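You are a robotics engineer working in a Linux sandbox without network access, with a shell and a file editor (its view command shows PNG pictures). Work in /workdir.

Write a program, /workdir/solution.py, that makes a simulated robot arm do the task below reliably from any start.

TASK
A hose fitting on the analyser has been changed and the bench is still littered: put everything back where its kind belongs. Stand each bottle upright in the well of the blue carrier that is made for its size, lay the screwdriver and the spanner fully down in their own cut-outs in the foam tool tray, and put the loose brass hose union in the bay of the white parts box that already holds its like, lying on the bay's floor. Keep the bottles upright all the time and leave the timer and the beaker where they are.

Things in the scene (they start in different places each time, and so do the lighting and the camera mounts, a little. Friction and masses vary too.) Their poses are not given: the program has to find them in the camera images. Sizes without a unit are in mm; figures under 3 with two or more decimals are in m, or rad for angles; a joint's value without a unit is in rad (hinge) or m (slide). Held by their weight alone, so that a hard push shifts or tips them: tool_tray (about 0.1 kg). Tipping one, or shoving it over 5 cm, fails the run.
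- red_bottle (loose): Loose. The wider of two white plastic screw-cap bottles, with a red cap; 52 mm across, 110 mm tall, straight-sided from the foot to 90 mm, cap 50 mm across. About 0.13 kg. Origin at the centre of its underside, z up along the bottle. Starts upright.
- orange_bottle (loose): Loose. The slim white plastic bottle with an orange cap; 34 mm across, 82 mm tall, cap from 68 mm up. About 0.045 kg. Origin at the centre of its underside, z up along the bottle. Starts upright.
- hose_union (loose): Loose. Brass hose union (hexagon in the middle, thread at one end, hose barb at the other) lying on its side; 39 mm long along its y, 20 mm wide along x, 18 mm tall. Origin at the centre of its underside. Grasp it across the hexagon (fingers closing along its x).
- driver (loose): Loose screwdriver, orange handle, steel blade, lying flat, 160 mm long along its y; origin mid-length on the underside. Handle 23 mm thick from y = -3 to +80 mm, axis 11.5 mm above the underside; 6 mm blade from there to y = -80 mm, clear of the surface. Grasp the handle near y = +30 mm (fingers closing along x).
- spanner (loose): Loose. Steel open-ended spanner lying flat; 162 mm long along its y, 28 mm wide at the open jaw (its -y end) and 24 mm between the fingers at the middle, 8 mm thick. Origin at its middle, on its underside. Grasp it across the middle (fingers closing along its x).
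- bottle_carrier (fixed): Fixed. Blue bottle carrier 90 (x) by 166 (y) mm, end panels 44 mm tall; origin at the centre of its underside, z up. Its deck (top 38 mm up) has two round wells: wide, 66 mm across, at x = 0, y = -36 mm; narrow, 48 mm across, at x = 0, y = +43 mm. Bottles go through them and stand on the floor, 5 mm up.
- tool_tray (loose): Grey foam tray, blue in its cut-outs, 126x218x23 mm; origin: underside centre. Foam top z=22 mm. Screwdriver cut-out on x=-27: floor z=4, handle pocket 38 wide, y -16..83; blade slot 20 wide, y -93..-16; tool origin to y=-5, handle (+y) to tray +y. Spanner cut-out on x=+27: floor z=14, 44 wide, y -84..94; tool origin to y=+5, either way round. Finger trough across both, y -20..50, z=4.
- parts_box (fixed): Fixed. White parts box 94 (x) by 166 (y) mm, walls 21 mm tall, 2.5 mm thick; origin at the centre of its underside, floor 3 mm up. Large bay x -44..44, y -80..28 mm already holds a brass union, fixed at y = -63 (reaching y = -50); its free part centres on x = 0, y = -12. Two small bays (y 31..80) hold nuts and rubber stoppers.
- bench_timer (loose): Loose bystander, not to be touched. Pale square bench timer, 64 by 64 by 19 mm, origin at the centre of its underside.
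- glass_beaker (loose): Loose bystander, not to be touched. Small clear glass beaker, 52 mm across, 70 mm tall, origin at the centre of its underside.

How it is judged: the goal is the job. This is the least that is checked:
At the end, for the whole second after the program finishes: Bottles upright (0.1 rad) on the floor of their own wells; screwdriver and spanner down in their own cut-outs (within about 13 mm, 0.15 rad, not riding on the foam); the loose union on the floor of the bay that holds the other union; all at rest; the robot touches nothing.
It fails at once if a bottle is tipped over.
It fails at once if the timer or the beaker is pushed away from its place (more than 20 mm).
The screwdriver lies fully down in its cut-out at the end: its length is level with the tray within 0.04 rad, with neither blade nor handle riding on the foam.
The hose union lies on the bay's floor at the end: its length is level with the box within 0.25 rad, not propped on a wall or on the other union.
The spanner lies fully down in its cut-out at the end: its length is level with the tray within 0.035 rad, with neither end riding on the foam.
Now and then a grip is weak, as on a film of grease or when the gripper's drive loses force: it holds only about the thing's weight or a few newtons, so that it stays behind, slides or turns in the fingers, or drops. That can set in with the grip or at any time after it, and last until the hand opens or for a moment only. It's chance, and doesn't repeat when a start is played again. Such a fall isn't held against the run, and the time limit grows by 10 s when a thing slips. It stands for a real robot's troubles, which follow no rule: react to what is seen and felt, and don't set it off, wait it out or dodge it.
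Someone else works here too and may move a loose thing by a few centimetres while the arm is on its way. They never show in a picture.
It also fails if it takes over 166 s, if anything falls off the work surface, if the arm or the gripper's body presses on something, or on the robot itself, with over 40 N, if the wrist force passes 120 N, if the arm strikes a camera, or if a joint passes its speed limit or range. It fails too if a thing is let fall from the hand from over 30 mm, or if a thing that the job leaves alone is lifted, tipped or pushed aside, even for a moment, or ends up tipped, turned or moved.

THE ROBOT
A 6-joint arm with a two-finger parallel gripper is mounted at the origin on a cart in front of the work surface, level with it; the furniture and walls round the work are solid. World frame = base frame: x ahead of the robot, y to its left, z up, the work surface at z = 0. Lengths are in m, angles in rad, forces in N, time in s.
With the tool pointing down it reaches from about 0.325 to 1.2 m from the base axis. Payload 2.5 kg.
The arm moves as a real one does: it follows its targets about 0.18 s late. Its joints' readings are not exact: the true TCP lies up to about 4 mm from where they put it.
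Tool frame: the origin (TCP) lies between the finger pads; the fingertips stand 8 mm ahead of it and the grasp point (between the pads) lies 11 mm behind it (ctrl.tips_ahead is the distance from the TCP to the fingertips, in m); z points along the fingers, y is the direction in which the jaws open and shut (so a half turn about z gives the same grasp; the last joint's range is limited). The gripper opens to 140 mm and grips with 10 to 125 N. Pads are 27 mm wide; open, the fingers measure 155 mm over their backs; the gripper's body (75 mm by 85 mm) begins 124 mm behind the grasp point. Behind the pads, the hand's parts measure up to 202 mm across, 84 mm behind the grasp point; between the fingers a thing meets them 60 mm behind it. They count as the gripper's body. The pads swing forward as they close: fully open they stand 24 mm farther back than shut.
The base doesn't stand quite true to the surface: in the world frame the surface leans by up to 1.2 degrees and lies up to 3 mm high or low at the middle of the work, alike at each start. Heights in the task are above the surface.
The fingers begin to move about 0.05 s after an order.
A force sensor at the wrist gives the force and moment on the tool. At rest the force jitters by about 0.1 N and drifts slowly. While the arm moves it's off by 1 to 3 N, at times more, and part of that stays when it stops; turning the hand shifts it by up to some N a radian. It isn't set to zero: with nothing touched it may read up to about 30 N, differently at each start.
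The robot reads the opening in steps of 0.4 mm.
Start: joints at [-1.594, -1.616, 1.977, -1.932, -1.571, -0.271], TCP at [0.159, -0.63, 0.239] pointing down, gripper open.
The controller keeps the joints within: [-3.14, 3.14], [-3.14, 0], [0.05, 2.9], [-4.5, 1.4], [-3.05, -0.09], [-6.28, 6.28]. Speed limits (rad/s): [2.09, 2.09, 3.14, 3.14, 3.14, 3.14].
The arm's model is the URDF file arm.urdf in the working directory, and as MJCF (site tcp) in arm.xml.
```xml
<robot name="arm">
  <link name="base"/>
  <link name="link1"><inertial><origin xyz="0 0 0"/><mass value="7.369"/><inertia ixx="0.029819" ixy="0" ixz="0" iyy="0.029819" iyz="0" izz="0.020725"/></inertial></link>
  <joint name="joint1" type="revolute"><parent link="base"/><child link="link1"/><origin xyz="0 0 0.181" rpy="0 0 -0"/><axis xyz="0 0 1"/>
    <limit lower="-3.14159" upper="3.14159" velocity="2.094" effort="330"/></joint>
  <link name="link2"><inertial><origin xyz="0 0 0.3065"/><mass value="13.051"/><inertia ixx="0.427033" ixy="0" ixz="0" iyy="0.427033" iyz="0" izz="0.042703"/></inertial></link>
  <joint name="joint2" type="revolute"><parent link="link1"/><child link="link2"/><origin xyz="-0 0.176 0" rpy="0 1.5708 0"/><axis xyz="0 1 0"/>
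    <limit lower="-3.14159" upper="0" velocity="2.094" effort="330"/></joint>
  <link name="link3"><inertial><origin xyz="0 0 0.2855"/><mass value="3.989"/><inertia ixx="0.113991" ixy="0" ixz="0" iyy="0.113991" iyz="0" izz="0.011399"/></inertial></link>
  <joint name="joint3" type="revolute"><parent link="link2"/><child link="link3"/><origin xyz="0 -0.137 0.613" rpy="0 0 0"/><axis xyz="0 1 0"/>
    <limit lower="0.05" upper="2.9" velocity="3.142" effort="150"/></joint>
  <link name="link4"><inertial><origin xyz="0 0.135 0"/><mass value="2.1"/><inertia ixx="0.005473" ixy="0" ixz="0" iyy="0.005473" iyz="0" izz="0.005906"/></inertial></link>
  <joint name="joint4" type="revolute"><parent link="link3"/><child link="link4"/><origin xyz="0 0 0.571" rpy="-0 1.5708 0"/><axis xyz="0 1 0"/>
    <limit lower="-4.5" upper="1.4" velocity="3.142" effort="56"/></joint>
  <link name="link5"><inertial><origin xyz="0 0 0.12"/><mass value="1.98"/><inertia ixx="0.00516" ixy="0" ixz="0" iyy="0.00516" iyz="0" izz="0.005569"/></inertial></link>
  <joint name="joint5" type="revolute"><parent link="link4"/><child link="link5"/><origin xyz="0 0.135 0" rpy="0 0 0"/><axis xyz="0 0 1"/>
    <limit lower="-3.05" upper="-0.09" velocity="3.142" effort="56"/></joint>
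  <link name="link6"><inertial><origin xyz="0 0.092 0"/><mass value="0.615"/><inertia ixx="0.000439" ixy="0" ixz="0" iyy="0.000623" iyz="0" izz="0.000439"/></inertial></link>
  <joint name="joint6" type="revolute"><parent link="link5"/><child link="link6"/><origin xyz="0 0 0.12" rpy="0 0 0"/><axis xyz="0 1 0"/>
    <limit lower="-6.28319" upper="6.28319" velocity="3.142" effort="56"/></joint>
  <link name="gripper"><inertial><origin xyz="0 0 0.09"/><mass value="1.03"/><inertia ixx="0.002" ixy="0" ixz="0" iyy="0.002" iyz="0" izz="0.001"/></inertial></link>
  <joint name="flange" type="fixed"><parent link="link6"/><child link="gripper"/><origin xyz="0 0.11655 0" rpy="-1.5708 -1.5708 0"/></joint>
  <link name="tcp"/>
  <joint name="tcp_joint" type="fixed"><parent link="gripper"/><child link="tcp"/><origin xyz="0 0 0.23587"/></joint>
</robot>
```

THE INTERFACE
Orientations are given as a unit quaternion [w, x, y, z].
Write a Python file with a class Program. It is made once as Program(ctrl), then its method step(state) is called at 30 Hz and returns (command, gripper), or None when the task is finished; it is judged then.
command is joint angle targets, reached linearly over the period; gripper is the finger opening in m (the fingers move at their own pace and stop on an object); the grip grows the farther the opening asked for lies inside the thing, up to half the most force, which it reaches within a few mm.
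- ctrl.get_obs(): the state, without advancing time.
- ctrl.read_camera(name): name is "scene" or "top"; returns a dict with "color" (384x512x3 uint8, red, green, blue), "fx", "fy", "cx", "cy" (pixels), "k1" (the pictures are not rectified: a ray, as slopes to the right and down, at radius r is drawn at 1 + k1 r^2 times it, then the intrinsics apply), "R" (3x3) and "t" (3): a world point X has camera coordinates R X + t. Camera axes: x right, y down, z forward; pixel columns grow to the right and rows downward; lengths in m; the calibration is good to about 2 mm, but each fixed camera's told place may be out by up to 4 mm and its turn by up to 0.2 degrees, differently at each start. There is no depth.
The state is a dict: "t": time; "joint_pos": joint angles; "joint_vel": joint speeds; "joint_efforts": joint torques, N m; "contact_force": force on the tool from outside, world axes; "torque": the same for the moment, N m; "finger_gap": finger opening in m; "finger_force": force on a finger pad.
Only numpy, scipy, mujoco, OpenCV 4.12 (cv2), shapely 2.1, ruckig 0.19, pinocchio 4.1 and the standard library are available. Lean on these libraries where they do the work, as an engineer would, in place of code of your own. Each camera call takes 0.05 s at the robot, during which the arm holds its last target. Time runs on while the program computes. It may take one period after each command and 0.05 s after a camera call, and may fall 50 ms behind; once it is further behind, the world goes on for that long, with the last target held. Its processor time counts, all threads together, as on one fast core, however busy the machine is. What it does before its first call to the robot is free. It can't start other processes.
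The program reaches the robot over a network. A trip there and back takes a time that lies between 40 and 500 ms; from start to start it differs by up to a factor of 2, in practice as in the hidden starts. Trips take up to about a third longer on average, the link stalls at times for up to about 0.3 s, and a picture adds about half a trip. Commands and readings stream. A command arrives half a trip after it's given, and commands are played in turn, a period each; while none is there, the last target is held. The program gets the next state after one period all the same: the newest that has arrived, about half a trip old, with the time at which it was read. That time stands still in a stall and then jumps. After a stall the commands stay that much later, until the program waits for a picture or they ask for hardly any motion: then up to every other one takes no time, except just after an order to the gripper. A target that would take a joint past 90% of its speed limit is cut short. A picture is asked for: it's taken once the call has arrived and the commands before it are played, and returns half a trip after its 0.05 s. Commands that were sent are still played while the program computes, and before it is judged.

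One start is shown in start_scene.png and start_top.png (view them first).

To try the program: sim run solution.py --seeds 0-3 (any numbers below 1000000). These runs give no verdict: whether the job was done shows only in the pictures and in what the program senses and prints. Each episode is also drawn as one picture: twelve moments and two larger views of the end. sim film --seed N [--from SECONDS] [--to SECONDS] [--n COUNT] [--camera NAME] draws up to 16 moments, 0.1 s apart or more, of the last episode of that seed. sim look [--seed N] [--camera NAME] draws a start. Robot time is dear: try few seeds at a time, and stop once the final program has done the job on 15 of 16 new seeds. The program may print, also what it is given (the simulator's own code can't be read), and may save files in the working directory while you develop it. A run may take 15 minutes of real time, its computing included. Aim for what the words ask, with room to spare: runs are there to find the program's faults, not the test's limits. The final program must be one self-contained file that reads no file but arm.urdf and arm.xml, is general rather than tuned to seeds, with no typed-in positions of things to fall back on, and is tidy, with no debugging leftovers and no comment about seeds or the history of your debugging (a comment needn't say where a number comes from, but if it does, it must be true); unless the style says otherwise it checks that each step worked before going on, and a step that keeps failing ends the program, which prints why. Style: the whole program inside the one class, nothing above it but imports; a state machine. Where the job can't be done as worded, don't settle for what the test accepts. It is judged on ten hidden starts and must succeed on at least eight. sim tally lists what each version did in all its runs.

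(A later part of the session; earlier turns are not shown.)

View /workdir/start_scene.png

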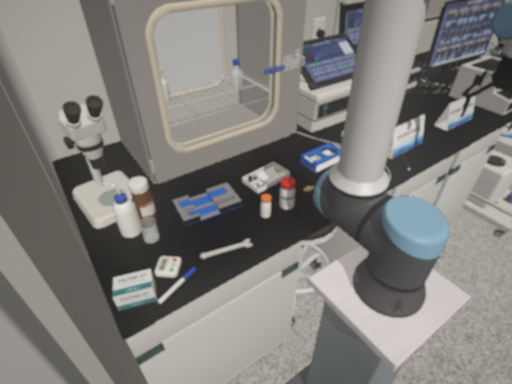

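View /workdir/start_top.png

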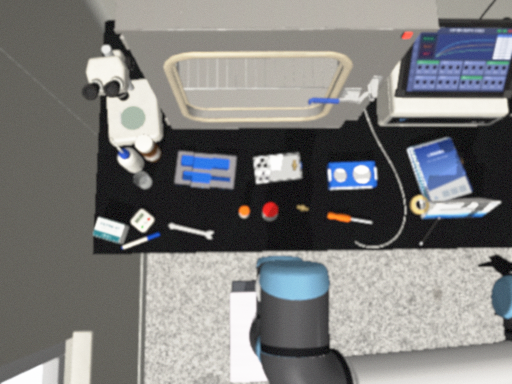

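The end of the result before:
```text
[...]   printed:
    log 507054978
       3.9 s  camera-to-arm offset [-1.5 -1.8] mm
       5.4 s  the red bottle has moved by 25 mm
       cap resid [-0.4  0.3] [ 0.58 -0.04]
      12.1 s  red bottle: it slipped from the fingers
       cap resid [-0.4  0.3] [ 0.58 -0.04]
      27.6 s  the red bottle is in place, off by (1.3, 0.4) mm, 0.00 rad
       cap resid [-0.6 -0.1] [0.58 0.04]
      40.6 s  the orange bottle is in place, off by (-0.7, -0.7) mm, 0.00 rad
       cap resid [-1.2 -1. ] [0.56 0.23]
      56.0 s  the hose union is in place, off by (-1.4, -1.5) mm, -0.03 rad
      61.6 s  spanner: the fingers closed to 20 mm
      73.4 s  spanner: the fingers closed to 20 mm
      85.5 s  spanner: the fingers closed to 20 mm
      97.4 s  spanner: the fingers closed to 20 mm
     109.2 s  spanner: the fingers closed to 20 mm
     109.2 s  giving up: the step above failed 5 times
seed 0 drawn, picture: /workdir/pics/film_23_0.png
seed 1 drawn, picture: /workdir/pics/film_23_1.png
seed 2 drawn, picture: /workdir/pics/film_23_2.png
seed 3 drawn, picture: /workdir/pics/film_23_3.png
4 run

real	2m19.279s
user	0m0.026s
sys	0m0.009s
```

```bash
cd /workdir; python3 an.py 502520245 21.2 23.2|cut -c1-130; echo; python3 an.py 507054978 10.8 12.8|cut -c1-130;  python3 an.py 507054978 3.15 3.25; python3 an.py 582509202 3.25 3.35;python3 an.py 582509202 | grep -E "^(0.0|5.3) "; python3 an.py 502520245 | grep -E "^(17|18|19|2)[0-9.]* "; python3 an.py 507054978 | head -90
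```

View /workdir/a.png

```text
21.22 grasp    [ 419.8 -116.9   43.  -148.7    0. ] cz 43.0 op 45.0 gap 53.8 ff 0.0 [ 4.4  4.5 -8.2] [ 0.21 -0.07  0.07]
21.25 grasp    [ 419.8 -116.9   43.  -148.7    0. ] cz 43.0 op 43.0 gap 51.6 ff 0.0 [ 4.3  4.6 -8.4] [ 0.24 -0.07  0.07]
21.28 grasp    [ 419.8 -116.9   43.  -148.7    0. ] cz 43.0 op 41.0 gap 49.3 ff 0.0 [ 4.3  4.7 -8.3] [ 0.23 -0.09  0.05]
21.32 grasp    [ 419.8 -116.9   43.  -148.7    0. ] cz 43.0 op 39.0 gap 47.5 ff 0.0 [ 4.2  4.7 -8.5] [ 0.23 -0.09  0.06]
21.35 grasp    [ 419.8 -116.9   43.  -148.7   -0. ] cz 43.0 op 37.0 gap 45.3 ff 0.0 [ 4.3  4.5 -8.3] [ 0.23 -0.08  0.06]
21.38 grasp    [ 419.8 -116.9   43.  -148.7   -0. ] cz 43.0 op 35.0 gap 43.4 ff 0.0 [ 4.2  4.6 -8.4] [ 0.22 -0.07  0.06]
21.42 grasp    [ 419.8 -116.9   43.  -148.7    0. ] cz 43.0 op 33.0 gap 41.6 ff 0.0 [ 4.2  4.7 -8.3] [ 0.23 -0.09  0.04]
21.45 grasp    [ 419.8 -116.9   43.  -148.7    0. ] cz 43.0 op 31.0 gap 39.3 ff 0.0 [ 4.4  4.6 -8.3] [ 0.23 -0.08  0.07]
21.48 grasp    [ 419.8 -116.9   43.  -148.7    0. ] cz 43.0 op 29.0 gap 37.5 ff 0.0 [ 4.3  4.6 -8.2] [ 0.22 -0.08  0.07]
21.52 grasp    [ 419.8 -116.9   43.  -148.7    0. ] cz 43.0 op 27.0 gap 35.2 ff 0.0 [ 4.3  4.6 -8.1] [ 0.22 -0.07  0.07]
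21.55 grasp    [ 419.8 -116.9   43.  -148.7   -0. ] cz 43.0 op 25.0 gap 33.4 ff 1.6 [ 3.9  4.7 -8. ] [ 0.2  -0.08  0.07]
21.58 grasp    [ 419.9 -117.    43.1 -148.7   -0.2] cz 43.0 op 23.0 gap 31.9 ff 23.1 [ 3.9  4.8 -3.5] [0.3  0.05 0.06]
21.62 grasp    [ 420.1 -117.1   43.2 -148.7   -0.4] cz 43.0 op 22.0 gap 30.8 ff 48.8 [ 3.5  5.4 -1.9] [0.5  0.26 0.07]
21.65 grasp    [ 420.1 -117.2   43.3 -148.7   -0.5] cz 43.0 op 22.0 gap 30.4 ff 60.8 [ 3.5  5.5 -2.4] [0.5  0.21 0.07]
21.68 grasp    [ 420.1 -117.2   43.3 -148.7   -0.5] cz 43.0 op 22.0 gap 30.4 ff 60.8 [ 3.4  5.4 -2.5] [0.47 0.23 0.07]
21.72 grasp    [ 420.1 -117.2   43.3 -148.7   -0.5] cz 43.0 op 22.0 gap 30.4 ff 60.8 [ 3.6  5.3 -2.5] [0.45 0.23 0.05]
21.75 grasp    [ 420.1 -117.2   43.3 -148.7   -0.5] cz 43.0 op 22.0 gap 30.4 ff 60.8 [ 3.4  5.5 -2.6] [0.46 0.22 0.07]
21.78 carry    [ 420.1 -117.2   43.3 -148.7   -0.5] cz 43.0 op 22.0 gap 30.4 ff 60.9 [ 4.8  4.6 -5. ] [ 0.18 -0.26  0.07]
21.82 carry    [ 420.1 -117.2   43.3 -148.7   -0.5] cz 43.4 op 22.0 gap 30.4 ff 61.0 [ 4.7  4.6 -4.7] [ 0.19 -0.24  0.06]
21.85 carry    [ 420.  -117.1   43.2 -148.7   -0.3] cz 44.3 op 22.0 gap 32.3 ff 18.9 [ 4.6  4.6 -8.4] [ 0.24 -0.06  0.05]
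21.88 carry    [ 419.9 -117.    43.1 -148.7   -0.1] cz 46.2 op 22.0 gap 33.0 ff 6.0 [ 4.3  4.4 -8.2] [ 0.22 -0.11  0.06]
21.92 carry    [ 419.9 -117.    43.  -148.7   -0. ] cz 49.1 op 22.0 gap 33.4 ff 1.9 [ 4.2  4.5 -8.1] [ 0.21 -0.08  0.05]
21.95 carry    [ 419.8 -116.9   43.  -148.7   -0. ] cz 53.1 op 22.0 gap 33.4 ff 1.2 [ 4.2  4.5 -8.4] [ 0.22 -0.06  0.06]
21.98 carry    [ 419.8 -116.9   43.1 -148.7    0.1] cz 58.2 op 22.0 gap 33.4 ff 1.0 [ 4.   4.4 -8.6] [ 0.23 -0.05  0.04]
22.02 carry    [ 419.8 -116.9   43.4 -148.7    0.1] cz 64.0 op 22.0 gap 33.4 ff 1.0 [ 4.3  4.6 -9. ] [ 0.21 -0.08  0.06]
22.05 carry    [ 419.7 -116.9   44.1 -148.7    0.2] cz 70.3 op 22.0 gap 33.4 ff 0.9 [ 4.1  4.5 -9. ] [ 0.24 -0.08  0.05]
22.08 carry    [ 419.7 -116.8   45.3 -148.8    0.3] cz 76.7 op 22.0 gap 33.4 ff 0.9 [ 4.6  4.1 -9.2] [ 0.21 -0.09  0.05]
22.12 carry    [ 419.6 -116.8   47.1 -148.8    0.4] cz 83.1 op 22.0 gap 33.4 ff 0.9 [ 4.7  4.1 -9.9] [ 0.22 -0.07  0.06]
22.15 carry    [ 419.6 -116.8   49.7 -148.8    0.5] cz 89.0 op 22.0 gap 33.4 ff 0.8 [  4.4   4.6 -10.5] [ 0.24 -0.06  0.05]
22.18 carry    [ 419.6 -116.8   53.2 -148.8    0.6] cz 94.2 op 22.0 gap 33.4 ff 0.8 [  4.5   4.5 -10.7] [ 0.22 -0.07  0.04]
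22.22 carry    [ 419.6 -116.8   57.3 -148.8    0.6] cz 98.4 op 22.0 gap 33.4 ff 0.8 [ 4.3  4.3 -9.7] [ 0.24 -0.06  0.06]
22.25 carry    [ 419.7 -116.9   62.1 -148.8    0.6] cz 101.5 op 22.0 gap 33.4 ff 0.7 [ 3.3  4.1 -9. ] [ 0.22 -0.07  0.05]
22.28 carry    [ 419.8 -117.    67.4 -148.8    0.5] cz 103.5 op 22.0 gap 33.4 ff 0.6 [ 4.1  4.6 -9. ] [ 0.23 -0.07  0.05]
22.32 carry    [ 419.9 -117.    72.9 -148.7    0.3] cz 104.5 op 22.0 gap 33.0 ff 0.5 [ 4.9  5.6 -8.1] [ 0.23 -0.05  0.05]
22.35 carry    [ 420.1 -117.1   78.4 -148.7    0.2] cz 104.9 op 22.0 gap 32.3 ff 0.7 [ 3.7  5.5 -8.6] [ 0.23 -0.05  0.05]
22.38 carry    [ 420.4 -117.3   83.6 -148.7    0. ] cz 105.0 op 22.0 gap 25.2 ff 0.0 [ 4.1  5.6 -8.3] [ 0.24 -0.05  0.06]
22.42 carry    [ 420.9 -117.5   88.4 -148.7   -0.2] cz 105.0 op 22.0 gap 22.3 ff 0.0 [ 3.2  5.  -8.2] [0.27 0.01 0.06]
22.45 recover  [ 421.7 -118.    92.5 -148.7   -0.3] cz 105.0 op 22.0 gap 21.9 ff 0.0 [ 3.4  5.5 -7.4] [0.29 0.04 0.04]
22.48 recover  [ 423.2 -118.7   95.9 -148.6   -0.4] cz 105.0 op 22.0 gap 21.9 ff 0.0 [ 2.3  4.7 -7.3] [0.3  0.11 0.06]
22.52 recover  [ 425.3 -119.8   98.5 -148.6   -0.4] cz 105.0 op 22.0 gap 21.9 ff 0.0 [ 3.1  6.2 -7.3] [0.32 0.1  0.07]
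22.55 recover  [ 428.3 -121.3  100.5 -148.6   -0.5] cz 105.0 op 22.0 gap 21.9 ff 0.0 [ 2.9  4.8 -8.6] [0.32 0.07 0.05]
22.58 recover  [ 431.7 -123.   102.  -148.7   -0.6] cz 105.0 op 22.0 gap 21.9 ff 0.0 [ 3.8  4.3 -7.6] [ 0.18 -0.13  0.06]
22.62 recover  [ 434.8 -124.7  103.1 -148.7   -0.6] cz 105.0 op 22.0 gap 21.9 ff 0.0 [ 3.8  3.7 -7.5] [ 0.15 -0.2   0.07]
22.65 recover  [ 437.3 -126.   103.8 -148.8   -0.5] cz 105.0 op 22.0 gap 21.9 ff 0.0 [ 4.5  3.9 -7.9] [ 0.15 -0.2   0.05]
22.68 recover  [ 439.2 -126.9  104.2 -148.8   -0.4] cz 105.0 op 22.0 gap 21.9 ff 0.0 [ 4.6  3.6 -8.1] [ 0.17 -0.2   0.07]
22.72 recover  [ 440.5 -127.5  104.5 -148.7   -0.3] cz 105.0 op 22.0 gap 21.9 ff 0.0 [ 5.   4.  -8.6] [ 0.18 -0.16  0.06]
22.75 recover  [ 441.4 -128.   104.7 -148.7   -0.2] cz 105.0 op 64.0 gap 21.9 ff 0.0 [ 4.7  4.5 -8.4] [ 0.21 -0.16  0.06]
22.78 recover  [ 442.  -128.3  104.7 -148.7   -0.1] cz 105.0 op 64.0 gap 21.9 ff 0.0 [ 4.6  4.3 -8.8] [ 0.21 -0.12  0.07]
22.82 recover  [ 442.5 -128.5  104.9 -148.7   -0.1] cz 105.0 op 64.0 gap 21.9 ff 0.0 [ 4.8  5.1 -8.5] [ 0.23 -0.11  0.05]
22.85 recover  [ 442.8 -128.6  104.9 -148.7   -0.1] cz 105.0 op 64.0 gap 21.9 ff 0.0 [ 4.6  4.9 -8.5] [ 0.22 -0.11  0.07]
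22.88 recover  [ 443.  -128.7  104.9 -148.7   -0. ] cz 105.0 op 64.0 gap 26.0 ff 0.0 [ 4.5  5.1 -8.4] [ 0.23 -0.1   0.05]
22.92 recover  [ 443.2 -128.8  104.9 -148.7   -0. ] cz 105.0 op 64.0 gap 34.1 ff 0.0 [ 4.3  4.9 -8.1] [ 0.23 -0.1   0.07]
22.95 recover  [ 443.3 -128.9  105.  -148.7   -0. ] cz 105.0 op 64.0 gap 42.3 ff 0.0 [ 4.2  4.9 -8.3] [ 0.22 -0.07  0.06]
22.98 recover  [ 443.3 -128.9  105.  -148.7   -0. ] cz 105.0 op 64.0 gap 50.5 ff 0.0 [ 4.1  4.7 -8.3] [ 0.23 -0.08  0.07]
23.02 recover  [ 443.4 -128.9  105.  -148.7    0. ] cz 105.0 op 64.0 gap 59.0 ff 0.0 [ 4.2  4.7 -8.1] [ 0.23 -0.08  0.05]
23.05 recover  [ 443.4 -128.9  105.  -148.7   -0. ] cz 105.0 op 64.0 gap 63.4 ff 0.0 [ 4.1  4.5 -8.1] [ 0.23 -0.09  0.05]
23.08 recover  [ 443.4 -128.9  105.  -148.7    0. ] cz 105.4 op 64.0 gap 63.8 ff 0.0 [ 4.2  4.5 -8.3] [ 0.23 -0.08  0.07]
23.12 recover  [ 443.5 -128.9  105.  -148.7    0. ] cz 106.0 op 64.0 gap 63.8 ff 0.0 [ 4.3  4.5 -8.3] [ 0.23 -0.07  0.05]
23.15 recover  [ 443.5 -129.   105.  -148.7   -0. ] cz 106.6 op 64.0 gap 63.8 ff 0.0 [ 4.3  4.6 -8.4] [ 0.22 -0.08  0.06]
23.18 recover  [ 443.5 -129.   105.  -148.7   -0. ] cz 107.0 op 64.0 gap 63.8 ff 0.0 [ 4.1  4.5 -8.4] [ 0.23 -0.07  0.07]

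10.82 lower    [573.4 -30.6 112.1  22.3  -0. ] cz 112.0 op 40.0 gap 47.9 ff 61.9 [ 2.6 -0.2 -1.2] [-0.2  -0.23  0.03]
10.86 lower    [576.  -33.9 112.1  22.3  -0. ] cz 112.0 op 40.0 gap 47.9 ff 61.9 [ 4.1 -0.7 -1.4] [-0.19 -0.23  0.03]
10.89 lower    [578.  -36.5 112.   22.2   0. ] cz 112.0 op 40.0 gap 47.9 ff 61.9 [ 3.1 -1.2 -2.3] [-0.15 -0.2   0.01]
10.93 lower    [579.4 -38.3 112.   22.2  -0. ] cz 112.0 op 40.0 gap 47.9 ff 61.9 [ 2.8 -0.9 -1. ] [-0.11 -0.18  0.02]
10.96 lower    [580.4 -39.6 112.   22.3   0. ] cz 112.0 op 40.0 gap 47.9 ff 61.9 [ 2.6 -0.6 -1.6] [-0.07 -0.12  0.02]
10.99 lower    [581.1 -40.6 111.9  22.3   0.1] cz 112.0 op 40.0 gap 47.9 ff 61.9 [ 3.1 -0.7 -1.6] [-0.06 -0.11  0.02]
11.03 lower    [581.6 -41.2 111.9  22.4   0.1] cz 112.0 op 40.0 gap 47.9 ff 61.9 [ 2.7 -0.6 -1.4] [-0.02 -0.09  0.01]
11.06 lower    [582.  -41.6 111.9  22.4   0.1] cz 112.0 op 40.0 gap 47.9 ff 61.9 [ 2.4 -0.3 -1.2] [-0.   -0.07  0.01]
11.09 lower    [582.2 -41.9 111.9  22.5   0.1] cz 112.0 op 40.0 gap 47.9 ff 61.9 [ 2.6 -0.4 -1.8] [-0.   -0.06  0.03]
11.12 lower    [582.4 -42.1 111.9  22.5   0.1] cz 112.0 op 40.0 gap 47.9 ff 61.9 [ 2.7 -0.  -1.8] [ 0.01 -0.05  0.02]
11.16 lower    [582.5 -42.3 111.9  22.5   0.1] cz 112.0 op 40.0 gap 47.9 ff 61.9 [ 2.6 -0.2 -1.7] [ 0.   -0.06  0.04]
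11.32 lower    [582.7 -42.5 111.9  22.6   0.1] cz 111.6 op 40.0 gap 47.9 ff 61.9 [ 2.2 -0.3 -1.7] [ 0.04 -0.04  0.01]
11.35 lower    [582.7 -42.5 111.9  22.6   0.1] cz 110.7 op 40.0 gap 47.9 ff 61.9 [ 2.4 -0.2 -1.7] [ 0.03 -0.05  0.03]
11.38 lower    [582.7 -42.5 111.9  22.6   0.1] cz 109.1 op 40.0 gap 47.9 ff 61.9 [ 2.4 -0.1 -1.6] [ 0.02 -0.05  0.02]
11.42 lower    [582.7 -42.6 111.9  22.6   0.1] cz 107.3 op 40.0 gap 47.9 ff 61.9 [ 2.4 -0.3 -1.6] [ 0.03 -0.05  0.01]
11.45 lower    [582.7 -42.6 111.8  22.6   0.1] cz 105.3 op 40.0 gap 47.9 ff 61.9 [ 2.3 -0.  -1.5] [ 0.04 -0.04  0.02]
11.48 lower    [582.7 -42.6 111.7  22.6   0.1] cz 103.7 op 40.0 gap 47.9 ff 61.9 [ 2.  -0.1 -1.6] [ 0.04 -0.03  0.02]
11.52 lower    [582.8 -42.6 111.4  22.6   0. ] cz 102.6 op 40.0 gap 47.9 ff 61.9 [ 2.4 -0.  -1.3] [ 0.04 -0.04  0.01]
11.55 lower    [582.8 -42.6 110.7  22.6   0. ] cz 102.1 op 40.0 gap 47.9 ff 61.9 [ 2.4 -0.2 -0.9] [ 0.03 -0.04  0.02]
11.58 lower    [582.8 -42.6 109.8  22.6  -0. ] cz 102.0 op 40.0 gap 47.9 ff 61.9 [ 2.1  0.1 -0.7] [ 0.03 -0.06  0.01]
11.62 lower    [582.8 -42.6 108.6  22.6  -0. ] cz 102.0 op 40.0 gap 47.9 ff 61.9 [ 2.7 -0.1 -1.3] [ 0.04 -0.04  0.03]
11.65 lower    [582.8 -42.6 107.3  22.7   0. ] cz 102.0 op 49.9 gap 47.9 ff 61.9 [ 2.9 -0.6 -1.5] [ 0.03 -0.06  0.03]
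11.68 lower    [582.8 -42.6 106.   22.6   0.1] cz 102.0 op 49.9 gap 47.9 ff 61.9 [ 2.5 -0.2 -1.9] [ 0.04 -0.05  0.02]
11.72 lower    [582.7 -42.6 104.8  22.6   0.1] cz 102.0 op 49.9 gap 47.9 ff 61.9 [ 2.1  0.1 -2. ] [ 0.03 -0.02  0.02]
11.75 lower    [582.6 -42.5 104.   22.6   0.2] cz 102.0 op 49.9 gap 47.9 ff 61.9 [ 2.6 -0.2 -2.3] [ 0.03 -0.04  0.01]
11.78 lower    [582.6 -42.5 103.3  22.6   0.2] cz 102.0 op 49.9 gap 49.7 ff 4.0 [ 1.8 -0.5 -1.9] [ 0.   -0.02  0.02]
11.82 lower    [582.6 -42.5 102.8  22.6   0.2] cz 102.0 op 49.9 gap 50.1 ff 1.6 [ 2.1 -0.5 -1.9] [0.01 0.01 0.02]
11.85 lower    [582.7 -42.6 102.6  22.6   0.1] cz 102.0 op 49.9 gap 50.1 ff 0.6 [ 2.8 -0.3 -1.5] [ 0.01 -0.14  0.02]
11.88 lower    [582.7 -42.6 102.3  22.6   0.1] cz 102.0 op 49.9 gap 50.1 ff 0.4 [ 2.8 -0.2 -0.9] [ 0.02 -0.06  0.01]
11.92 lower    [582.7 -42.6 102.2  22.6   0.1] cz 102.0 op 49.9 gap 50.1 ff 0.2 [ 2.7 -0.1 -0.5] [ 0.02 -0.05  0.02]
11.95 lower    [582.7 -42.6 102.2  22.6   0.1] cz 102.0 op 49.9 gap 50.1 ff 0.1 [ 2.8 -0.  -0.5] [ 0.03 -0.07  0.02]
11.98 lower    [582.8 -42.6 102.1  22.6   0.1] cz 102.0 op 49.9 gap 50.1 ff 0.5 [ 3.4  0.7 -0.2] [ 0.12 -0.01  0.03]
12.02 lower    [582.8 -42.6 102.1  22.6   0. ] cz 101.6 op 49.9 gap 50.1 ff 0.0 [ 2.5 -0.2 -0. ] [ 0.04 -0.05  0.01]
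12.05 lower    [582.8 -42.6 102.   22.6   0. ] cz 100.8 op 49.9 gap 50.1 ff 0.1 [ 2.4 -0.2 -0.2] [ 0.05 -0.04  0.03]
12.08 recover  [582.8 -42.6 102.   22.6   0. ] cz 100.8 op 49.9 gap 50.1 ff 0.1 [ 2.2 -0.1 -0.2] [0.03 0.04 0.01]
12.12 recover  [582.8 -42.6 102.   22.6   0. ] cz 100.8 op 49.9 gap 50.1 ff 0.1 [ 2.3 -0.1 -0.1] [0.02 0.03 0.03]
12.15 recover  [582.8 -42.6 101.9  22.7   0. ] cz 100.8 op 49.9 gap 50.1 ff 0.0 [ 2.4 -0.2  0.1] [ 0.03 -0.04  0.01]
12.18 recover  [582.8 -42.6 101.8  22.6  -0. ] cz 100.8 op 49.9 gap 50.1 ff 0.1 [ 2.3 -0.1  0.4] [0.08 0.   0.02]
12.22 recover  [582.8 -42.6 101.6  22.6  -0. ] cz 100.8 op 49.9 gap 50.1 ff 0.3 [ 1.7 -0.3  0.7] [0.03 0.15 0.04]
12.25 recover  [582.8 -42.6 101.4  22.6  -0. ] cz 100.8 op 49.9 gap 50.1 ff 0.2 [ 2.  -0.3  0.7] [0.04 0.13 0.01]
12.28 recover  [582.8 -42.6 101.3  22.6  -0. ] cz 100.8 op 49.9 gap 50.1 ff 0.2 [ 2.  -0.2  0.7] [0.04 0.14 0.03]
12.32 recover  [582.8 -42.6 101.1  22.6  -0. ] cz 100.8 op 49.9 gap 50.1 ff 0.2 [ 2.  -0.2  0.4] [0.03 0.14 0.02]
12.35 recover  [582.8 -42.6 101.   22.6  -0. ] cz 100.8 op 49.9 gap 50.1 ff 0.2 [ 2.1 -0.2  0.5] [0.03 0.14 0.02]
12.38 recover  [582.8 -42.6 101.   22.6   0. ] cz 100.8 op 82.0 gap 50.1 ff 0.2 [ 2.  -0.2  0.6] [0.03 0.15 0.01]
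12.42 recover  [582.8 -42.6 100.9  22.6  -0. ] cz 100.8 op 82.0 gap 50.1 ff 0.3 [ 2.1 -0.3  0.6] [0.03 0.15 0.02]
12.45 recover  [582.8 -42.6 100.9  22.6  -0. ] cz 100.8 op 82.0 gap 50.1 ff 0.3 [ 2.  -0.4  0.7] [0.04 0.15 0.02]
12.48 recover  [582.8 -42.6 100.9  22.6  -0. ] cz 100.8 op 82.0 gap 50.1 ff 0.3 [ 2.  -0.2  0.6] [0.04 0.16 0.03]
12.52 recover  [582.8 -42.6 100.9  22.6  -0. ] cz 100.8 op 82.0 gap 56.0 ff 0.0 [ 2.5 -0.3  0.2] [ 0.04 -0.04  0.03]
12.55 recover  [582.8 -42.6 100.8  22.6  -0. ] cz 100.8 op 82.0 gap 63.8 ff 0.0 [ 2.4 -0.3  0.2] [ 0.04 -0.03  0.03]
12.58 recover  [582.8 -42.6 100.8  22.6   0. ] cz 100.8 op 82.0 gap 72.3 ff 0.0 [ 2.5 -0.2  0.1] [ 0.05 -0.02  0.03]
12.62 recover  [582.8 -42.6 100.8  22.6  -0. ] cz 100.9 op 82.0 gap 80.1 ff 0.0 [ 2.5 -0.2  0.2] [ 0.04 -0.04  0.02]
12.65 recover  [582.8 -42.6 100.8  22.6  -0. ] cz 101.2 op 82.0 gap 82.0 ff 0.0 [ 2.5 -0.2  0. ] [ 0.03 -0.03  0.02]
12.68 recover  [582.8 -42.6 100.8  22.6  -0. ] cz 102.2 op 82.0 gap 82.0 ff 0.0 [ 2.5 -0.3 -0. ] [ 0.02 -0.06  0.02]
12.72 recover  [582.8 -42.6 100.8  22.6  -0. ] cz 104.0 op 82.0 gap 82.0 ff 0.0 [ 2.4 -0.2  0. ] [ 0.04 -0.04  0.01]
12.75 recover  [582.8 -42.6 100.8  22.6  -0. ] cz 106.8 op 82.0 gap 82.0 ff 0.0 [ 2.5 -0.4 -0. ] [ 0.03 -0.04  0.02]
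12.78 recover  [582.8 -42.6 100.9  22.6   0. ] cz 110.5 op 82.0 gap 82.0 ff 0.0 [ 2.4 -0.2 -0.1] [ 0.04 -0.06  0.02]
3.17 calibrate [ 424.9 -113.8  187.2    0.1   -0.1] cz 181.4 op 139.9 gap 139.9 ff 0.0 [ 2.4  2.5 -1.2] [ 0.15 -0.1   0.02]
3.21 calibrate [ 431.5 -100.3  186.3    0.2   -0. ] cz 181.0 op 139.9 gap 139.9 ff 0.0 [ 2.4 -0.6  0.2] [ 0.2  -0.12  0.02]
3.24 calibrate [437.7 -87.6 185.5   0.3   0. ] cz 180.7 op 139.9 gap 139.9 ff 0.0 [ 3.8 -0.5 -0.2] [ 0.21 -0.13  0.03]
3.25 calibrate [435.9 -82.1 186.    0.2  -0. ] cz 181.0 op 139.9 gap 139.9 ff 0.0 [-0.8 -1.4 -7.2] [ 0.2  -0.21  0.05]
3.28 calibrate [441.9 -69.6 185.2   0.3   0. ] cz 180.7 op 139.9 gap 139.9 ff 0.0 [ 0.7 -1.3 -8.8] [ 0.22 -0.22  0.03]
3.32 calibrate [447.5 -57.9 184.4   0.4   0. ] cz 180.4 op 139.9 gap 139.9 ff 0.0 [ 1.5 -2.2 -7.4] [ 0.24 -0.22  0.04]
3.35 calibrate [452.5 -47.  183.7   0.5   0.1] cz 180.2 op 139.9 gap 139.9 ff 0.0 [ 1.5 -2.  -6.3] [ 0.25 -0.21  0.04]
0.0 survey bottle carrier [ 0.5712  0.2555 -0.1232] [0.94 0.99 1.  ]; parts box [ 0.5711 -0.256  -0.0961] [0.88 0.96 1.  ]; tool tray [ 0.6012  0.0119 -0.1336] [0.87 0.95 1.  ]; red bottle [ 0.4431 -0.0022 -0.2007] [0.95 1.04 1.  ]; orange bottle [ 0.4329 -0.1086 -0.692 ] [0.98 1.03 1.  ]; hose union [0.4391 0.1237 0.0566] [0.95 0.92 1.  ]; spanner [ 0.3765 -0.2598  0.2074] [0.97 0.99 1.  ]; screwdriver [ 0.388   0.3028 -0.2377] [0.92 0.95 1.  ]
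5.3 approach red bottle [ 0.4591 -0.0109 -0.0425] [0.94 1.05 1.  ]; red bottle [ 0.46   -0.0112 -0.2446] [0.93 1.06 1.  ]
17.5 verify red bottle [ 0.5715 -0.2778 -0.2014] [0.89 1.06 1.  ]
19.1 approach orange bottle [ 0.4192 -0.1162  0.2461] [0.98 1.04 1.  ]; orange bottle [ 0.4198 -0.1169  0.2486] [0.98 1.04 1.  ]
25.3 inspect tool tray [0.6065 0.0201 0.0685] [0.89 0.96 1.  ]; red bottle [ 0.5715 -0.2778 -0.5423] [0.9  1.06 1.  ]; orange bottle [ 0.419  -0.1184  0.0481] [0.98 1.05 1.  ]; orange bottle [ 0.4196 -0.1192  0.2428] [0.98 1.05 1.  ]; hose union [ 0.4405 -0.0071  0.7788] [0.97 0.97 1.  ]; hose union [ 0.4409 -0.0073  0.7792] [0.97 0.97 1.  ]; spanner [ 0.3929 -0.2824  0.1312] [0.97 1.01 1.  ]; spanner [ 0.3944 -0.2862  0.1311] [0.96 1.02 1.  ]; screwdriver [0.4078 0.3144 0.086 ] [0.93 0.97 1.  ]; screwdriver [0.4082 0.315  0.086 ] [0.93 0.98 1.  ]
27.7 approach orange bottle [ 0.4189 -0.1184  0.3256] [0.97 1.05 1.  ]; orange bottle [ 0.4196 -0.1192  0.1115] [0.97 1.05 1.  ]
   0.0 ('survey', None) dF 0.0 ff 0.0..0.0 gap 139.9 end [ 0.1598 -0.6336  0.2214  0.2478  0.015 ] zmax 0.221 ez 0.0 cpu 0.00
   0.0 ('calibrate', None) dF 4.5 ff 0.0..0.0 gap 139.9 end [ 0.4757 -0.0068  0.18    0.0001  0.    ] zmax 0.221 ez 0.0 cpu 1.08
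   3.9 ('choose', None) dF 0.0 ff 0.0..0.0 gap 139.9 end [ 0.4743 -0.0085  0.18    0.0001  0.    ] zmax 0.180 ez 0.0 cpu 0.03
   4.1 ('approach', 'red bottle') dF 2.4 ff 0.0..0.0 gap 109.8 end [0.4227 0.1095 0.128  0.     0.54  ] zmax 0.180 ez 0.0 cpu 0.02
   6.1 ('grasp', 'red bottle') dF 8.2 ff 0.0..61.1 gap 47.9 end [0.4213 0.1554 0.0503 0.0226 0.    ] zmax 0.128 ez 0.0 cpu 0.03
   9.2 ('carry', 'red bottle') dF 11.4 ff 61.1..61.9 gap 47.9 end [ 0.57   -0.0264  0.1121  0.0224  0.    ] zmax 0.112 ez 0.0 cpu 0.04
  10.8 ('lower', 'red bottle') dF 1.6 ff 0.0..61.9 gap 50.1 end [ 0.5828 -0.0426  0.102   0.0226  0.    ] zmax 0.112 ez 0.0 cpu 0.01
  12.1 ('recover', 'red bottle') dF 1.7 ff 0.0..0.3 gap 82.0 end [ 0.5829 -0.0426  0.1213  0.0226  0.0001] zmax 0.121 ez 0.0 cpu 0.00
  13.2 ('inspect', 'red bottle') dF 5.1 ff 0.0..0.0 gap 82.0 end [ 0.4402 -0.4595  0.1999 -0.0001  0.2496] zmax 0.200 ez 0.0 cpu 0.00
  15.2 ('choose', 'red bottle') dF 0.0 ff 0.0..0.0 gap 82.0 end [ 0.4401 -0.4597  0.1999 -0.0001  0.2497] zmax 0.200 ez 0.0 cpu 0.71
  15.9 ('approach', 'red bottle') dF 3.9 ff 0.0..0.0 gap 109.8 end [ 0.5811 -0.0806  0.1334  0.0003  0.417 ] zmax 0.200 ez 0.0 cpu 0.00
  17.6 ('grasp', 'red bottle') dF 7.5 ff 0.0..61.1 gap 47.9 end [ 0.5826 -0.0348  0.0554  0.0226 -0.0003] zmax 0.133 ez 0.0 cpu 0.02
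  20.4 ('carry', 'red bottle') dF 10.6 ff 61.1..61.9 gap 47.9 end [ 0.5827 -0.0367  0.1026  0.0227 -0.0001] zmax 0.103 ez 0.0 cpu 0.01
  21.1 ('lower', 'red bottle') dF 2.3 ff 3.4..61.9 gap 50.1 end [ 0.5827 -0.0426  0.0551  0.0226  0.0001] zmax 0.112 ez 0.0 cpu 0.02
  25.3 ('release', 'red bottle') dF 6.3 ff 0.0..5.4 gap 82.0 end [ 0.5832 -0.0427  0.1257  0.0226 -0.0001] zmax 0.126 ez 0.0 cpu 0.00
  26.4 ('verify', 'red bottle') dF 2.6 ff 0.0..0.0 gap 82.0 end [ 0.5828 -0.0852  0.1329 -0.      0.4077] zmax 0.140 ez 0.0 cpu 0.00
  27.6 ('choose', 'red bottle') dF 0.0 ff 0.0..0.0 gap 82.0 end [ 0.5828 -0.0854  0.1329 -0.0001  0.4093] zmax 0.133 ez 0.0 cpu 0.01
  27.7 ('approach', 'orange bottle') dF 3.5 ff 0.0..0.0 gap 95.0 end [ 0.4434 -0.1742  0.1017 -0.0002  0.3535] zmax 0.133 ez 0.0 cpu 0.00
  29.1 ('grasp', 'orange bottle') dF 5.5 ff 0.0..60.9 gap 30.8 end [ 0.4436 -0.1361  0.0432  0.0226 -0.0003] zmax 0.101 ez 0.0 cpu 0.02
  31.8 ('carry', 'orange bottle') dF 7.7 ff 60.8..61.1 gap 30.8 end [0.5628 0.0361 0.1054 0.0226 0.    ] zmax 0.105 ez 0.0 cpu 0.04
  34.1 ('lower', 'orange bottle') dF 2.8 ff 7.3..61.1 gap 33.0 end [0.581  0.0364 0.0482 0.0226 0.    ] zmax 0.105 ez 0.0 cpu 0.02
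  38.3 ('release', 'orange bottle') dF 4.4 ff 0.0..7.8 gap 63.8 end [ 0.5813  0.0363  0.0946  0.0227 -0.    ] zmax 0.095 ez 0.0 cpu 0.00
  39.2 ('verify', 'orange bottle') dF 2.4 ff 0.0..0.0 gap 63.8 end [ 0.581  -0.0018  0.1328 -0.      0.4577] zmax 0.133 ez 0.0 cpu 0.00
  40.6 ('choose', 'orange bottle') dF 0.0 ff 0.0..0.0 gap 63.8 end [ 0.581  -0.0019  0.1329 -0.0001  0.4598] zmax 0.133 ez 0.0 cpu 0.01
  40.8 ('approach', 'hose union') dF 3.3 ff 0.0..0.0 gap 54.9 end [ 0.4412 -0.0356  0.0316 -0.0002  0.4437] zmax 0.134 ez 0.0 cpu 0.01
  42.5 ('grasp', 'hose union') dF 27.0 ff 0.0..61.2 gap 14.8 end [ 0.4417  0.004   0.0018  1.4409 -0.0003] zmax 0.031 ez 0.7 cpu 0.03
  48.4 ('carry', 'hose union') dF 11.6 ff 61.0..61.1 gap 14.8 end [0.5554 0.2225 0.0406 0.0964 0.0001] zmax 0.041 ez 0.7 cpu 0.07
  50.3 ('lower', 'hose union') dF 2.7 ff 31.0..61.0 gap 17.1 end [ 0.5614  0.2348  0.0049  0.0211 -0.    ] zmax 0.041 ez 0.7 cpu 0.01
  53.8 ('release', 'hose union') dF 7.1 ff 0.0..31.7 gap 33.0 end [ 0.5615  0.2348  0.0315  0.0211 -0.    ] zmax 0.031 ez 0.7 cpu 0.00
  54.5 ('verify', 'hose union') dF 2.0 ff 0.0..0.0 gap 33.0 end [ 0.5614  0.1953  0.0389 -0.0002  0.5885] zmax 0.046 ez 0.7 cpu 0.01
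  56.0 ('choose', 'hose union') dF 0.0 ff 0.0..0.0 gap 33.0 end [ 0.5614  0.1952  0.0389 -0.0002  0.59  ] zmax 0.039 ez 0.7 cpu 0.03
  56.1 ('approach', 'spanner') dF 2.8 ff 0.0..0.0 gap 54.9 end [ 0.385   0.2272  0.0317 -0.      0.6338] zmax 0.040 ez 0.7 cpu 0.00
  57.4 ('grasp', 'spanner') dF 15.0 ff 0.0..61.2 gap 20.0 end [0.3837 0.2986 0.0019 0.2571 0.0003] zmax 0.031 ez 0.4 cpu 0.11
  61.6 ('recover', 'spanner') dF 10.7 ff 0.0..61.2 gap 34.1 end [ 0.3832  0.2985  0.0211  0.2571 -0.0001] zmax 0.021 ez 0.4 cpu 0.00
  62.6 ('inspect', 'spanner') dF 4.9 ff 0.0..0.0 gap 34.1 end [ 0.44   -0.4596  0.1999  0.0001  0.2498] zmax 0.200 ez 0.4 cpu 0.00
  65.8 ('choose', 'spanner') dF 0.0 ff 0.0..0.0 gap 34.1 end [ 0.44   -0.4597  0.2     0.0001  0.2499] zmax 0.200 ez 0.4 cpu 0.69
  66.6 ('approach', 'spanner') dF 4.4 ff 0.0..0.0 gap 54.9 end [ 0.3815  0.2268  0.0308 -0.0001  0.6338] zmax 0.200 ez 0.4 cpu 0.00
  69.0 ('grasp', 'spanner') dF 18.1 ff 0.0..61.2 gap 20.0 end [0.3819 0.2983 0.0019 0.2537 0.0003] zmax 0.031 ez 0.5 cpu 0.12
  73.4 ('recover', 'spanner') dF 10.5 ff 0.0..61.2 gap 34.1 end [ 0.3815  0.2982  0.0211  0.2537 -0.    ] zmax 0.021 ez 0.5 cpu 0.00
  74.5 ('inspect', 'spanner') dF 4.7 ff 0.0..0.0 gap 34.1 end [ 0.44   -0.4596  0.1999  0.0001  0.2499] zmax 0.200 ez 0.5 cpu 0.00
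  77.7 ('choose', 'spanner') dF 0.0 ff 0.0..0.0 gap 34.1 end [ 0.44   -0.4597  0.2     0.0001  0.2499] zmax 0.200 ez 0.5 cpu 0.76
  78.5 ('approach', 'spanner') dF 3.3 ff 0.0..0.0 gap 54.9 end [ 0.3799  0.2264  0.0308 -0.0001  0.6336] zmax 0.200 ez 0.5 cpu 0.00
  81.0 ('grasp', 'spanner') dF 27.9 ff 0.0..61.2 gap 20.0 end [0.3804 0.2977 0.0019 0.2463 0.0003] zmax 0.031 ez 0.4 cpu 0.12
  85.5 ('recover', 'spanner') dF 10.7 ff 0.0..61.2 gap 34.1 end [ 0.3799  0.2975  0.0211  0.2463 -0.0001] zmax 0.021 ez 0.4 cpu 0.00
  86.5 ('inspect', 'spanner') dF 4.5 ff 0.0..0.0 gap 34.1 end [ 0.44   -0.4596  0.1999  0.0001  0.2499] zmax 0.200 ez 0.4 cpu 0.00
  89.7 ('choose', 'spanner') dF 0.0 ff 0.0..0.0 gap 34.1 end [ 0.44   -0.4597  0.2     0.0001  0.2499] zmax 0.200 ez 0.4 cpu 0.70
  90.5 ('approach', 'spanner') dF 4.0 ff 0.0..0.0 gap 54.9 end [ 0.3783  0.2259  0.0308 -0.0001  0.6333] zmax 0.200 ez 0.4 cpu 0.01
  92.9 ('grasp', 'spanner') dF 15.2 ff 0.0..61.2 gap 20.0 end [0.3788 0.2975 0.0019 0.2375 0.0003] zmax 0.031 ez 0.4 cpu 0.10
  97.4 ('recover', 'spanner') dF 11.4 ff 0.0..61.2 gap 34.1 end [ 0.3783  0.2973  0.0211  0.2375 -0.0001] zmax 0.021 ez 0.4 cpu 0.00
  98.4 ('inspect', 'spanner') dF 3.5 ff 0.0..0.0 gap 34.1 end [ 0.44   -0.4596  0.1999  0.0001  0.2499] zmax 0.200 ez 0.4 cpu 0.00
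 101.6 ('choose', 'spanner') dF 0.0 ff 0.0..0.0 gap 34.1 end [ 0.44   -0.4597  0.2     0.0001  0.2499] zmax 0.200 ez 0.4 cpu 0.69
 102.4 ('approach', 'spanner') dF 3.9 ff 0.0..0.0 gap 54.9 end [ 0.3767  0.2256  0.0308 -0.0001  0.6331] zmax 0.200 ez 0.4 cpu 0.01
 104.9 ('grasp', 'spanner') dF 18.0 ff 0.0..61.2 gap 20.0 end [0.3772 0.297  0.0019 0.2313 0.0003] zmax 0.031 ez 0.5 cpu 0.12
 109.2 ('give_up', 'spanner') dF 0.0 ff 61.2..61.2 gap 20.0 end [0.3772 0.297  0.0019 0.2313 0.0003] zmax 0.002 ez 0.5 cpu 0.00
 109.2 (None, 'spanner') dF 0.0 ff 61.2..61.2 gap 20.0 end [0.3772 0.297  0.0019 0.2313 0.0003] zmax 0.002 ez 0.5 cpu 0.00
0.0 survey bottle carrier [ 0.582  -0.0066  0.0226] [0.92 0.98 1.  ]; parts box [0.5612 0.2468 0.0211] [0.91 0.99 1.  ]; tool tray [ 0.582  -0.2874 -0.1   ] [0.93 0.97 1.  ]; red bottle [ 0.4334  0.1341 -0.0499] [0.95 1.05 1.  ]; orange bottle [ 0.4434 -0.1368  0.0153] [0.99 1.04 1.  ]; hose union [0.4411 0.0042 1.4489] [0.96 0.94 1.  ]; spanner [0.3834 0.2981 0.26  ] [0.95 1.07 1.  ]; screwdriver [ 0.3803 -0.3049  0.1256] [0.92 0.98 1.  ]
3.9 calibrate wrist cap [ 0.4743 -0.0084 -0.0695] [0.94 1.02 1.  ]
5.4 approach red bottle [ 0.4204  0.1552 -0.065 ] [0.94 1.05 1.  ]; red bottle [0.421  0.1554 0.0603] [0.94 1.05 1.  ]
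6.1 approach red bottle [0.4203 0.1552 0.0608] [0.94 1.05 1.  ]; red bottle [ 0.421   0.1554 -0.0202] [0.93 1.05 1.  ]
11.2 lower wrist cap [ 0.5825 -0.0423 -0.0111] [0.95 1.02 1.  ]
15.2 inspect tool tray [ 0.582  -0.2874 -0.0997] [0.93 0.98 1.  ]; red bottle [ 0.5822 -0.0347 -0.4884] [0.94 1.05 1.  ]; orange bottle [ 0.4427 -0.1351 -0.0198] [0.98 1.04 1.  ]; orange bottle [ 0.4434 -0.1359  0.0246] [0.98 1.04 1.  ]; hose union [0.4409 0.0042 1.4428] [0.96 0.95 1.  ]; hose union [0.4413 0.0041 1.4425] [0.97 0.95 1.  ]; spanner [0.382  0.2961 0.26  ] [0.95 1.07 1.  ]; spanner [0.3834 0.298  0.26  ] [0.94 1.07 1.  ]; screwdriver [ 0.3799 -0.3039  0.1257] [0.92 0.98 1.  ]; screwdriver [ 0.3803 -0.3049  0.1257] [0.92 0.98 1.  ]
17.6 approach red bottle [ 0.5823 -0.0347 -0.5151] [0.92 1.05 1.  ]
21.5 lower wrist cap [ 0.5825 -0.0424  0.0523] [0.95 1.02 1.  ]
27.6 verify red bottle [ 0.5841 -0.0421 -0.1971] [0.93 1.05 1.  ]
29.1 approach orange bottle [ 0.4426 -0.1352  0.1468] [0.98 1.04 1.  ]; orange bottle [ 0.4434 -0.1359 -0.1637] [0.98 1.04 1.  ]
34.5 lower wrist cap [0.5804 0.0362 0.0999] [0.96 1.01 1.  ]
40.6 verify orange bottle [ 0.5803  0.0356 -0.755 ] [0.96 1.04 1.  ]
42.5 approach hose union [0.4409 0.0043 1.4409] [0.97 0.97 1.  ]; hose union [0.4414 0.0042 1.4409] [0.97 0.97 1.  ]
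50.7 lower wrist cap [0.5602 0.2339 0.0324] [0.95 1.02 1.  ]
56.0 verify hose union [ 0.5601  0.2333 -0.0123] [0.63 0.66 0.94]
57.4 approach spanner [0.3819 0.2963 0.2571] [0.96 1.06 0.91]; spanner [0.3832 0.2984 0.2571] [0.95 1.07 0.91]
65.8 inspect tool tray [ 0.582  -0.2874 -0.0998] [0.93 0.98 1.  ]; red bottle [ 0.5841 -0.0421 -0.6986] [0.94 1.05 1.  ]; orange bottle [ 0.5803  0.0358 -0.3297] [0.97 1.03 1.  ]; hose union [ 0.56    0.2334 -0.0097] [0.72 0.74 1.  ]; spanner [0.3802 0.2959 0.2562] [0.96 1.06 1.  ]; spanner [0.3816 0.2978 0.256 ] [0.95 1.07 1.  ]; screwdriver [ 0.3799 -0.3039  0.1259] [0.92 0.98 1.  ]; screwdriver [ 0.3803 -0.3049  0.1259] [0.92 0.98 1.  ]
69.0 approach spanner [0.3801 0.2961 0.2537] [0.96 1.06 0.9 ]; spanner [0.3814 0.2982 0.2537] [0.96 1.06 0.9 ]
77.7 inspect tool tray [ 0.582  -0.2874 -0.0999] [0.93 0.98 1.  ]; red bottle [ 0.5841 -0.0421 -0.188 ] [0.94 1.05 1.  ]; orange bottle [0.5803 0.0358 0.5908] [0.97 1.03 1.  ]; hose union [ 0.56    0.2334 -0.0055] [0.71 0.74 1.  ]; spanner [0.3786 0.2955 0.247 ] [0.96 1.06 1.  ]; spanner [0.38   0.2973 0.2472] [0.95 1.07 1.  ]; screwdriver [ 0.3799 -0.3039  0.1258] [0.92 0.98 1.  ]; screwdriver [ 0.3803 -0.3049  0.1259] [0.92 0.98 1.  ]
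81.0 approach spanner [0.3786 0.2955 0.2462] [0.96 1.06 0.92]; spanner [0.3799 0.2975 0.2463] [0.95 1.06 0.92]
89.7 inspect tool tray [ 0.582  -0.2874 -0.0997] [0.93 0.98 1.  ]; red bottle [ 0.5841 -0.0421 -0.3315] [0.94 1.05 1.  ]; orange bottle [0.5803 0.0358 0.3066] [0.97 1.03 1.  ]; hose union [ 0.56    0.2334 -0.0117] [0.72 0.75 1.  ]; spanner [0.377  0.2951 0.2383] [0.95 1.07 1.  ]; spanner [0.3784 0.2969 0.2384] [0.94 1.08 1.  ]; screwdriver [ 0.3799 -0.3039  0.1257] [0.92 0.98 1.  ]; screwdriver [ 0.3803 -0.3049  0.1258] [0.92 0.98 1.  ]
92.9 approach spanner [0.3769 0.2953 0.2373] [0.95 1.06 0.91]; spanner [0.3782 0.2973 0.2375] [0.95 1.07 0.91]
101.6 inspect tool tray [ 0.582  -0.2874 -0.0998] [0.93 0.98 1.  ]; red bottle [ 0.5841 -0.0421  0.0757] [0.94 1.05 1.  ]; orange bottle [ 0.5802  0.0358 -0.0023] [0.97 1.03 1.  ]; hose union [ 0.56    0.2334 -0.0061] [0.72 0.74 1.  ]; spanner [0.3754 0.2948 0.2331] [0.96 1.06 1.  ]; spanner [0.3767 0.2966 0.2332] [0.95 1.06 1.  ]; screwdriver [ 0.3799 -0.3039  0.1258] [0.92 0.98 1.  ]; screwdriver [ 0.3803 -0.3049  0.1261] [0.92 0.99 1.  ]
104.9 approach spanner [0.3753 0.2949 0.2314] [0.96 1.05 0.91]; spanner [0.3766 0.2968 0.2313] [0.95 1.06 0.92]
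```

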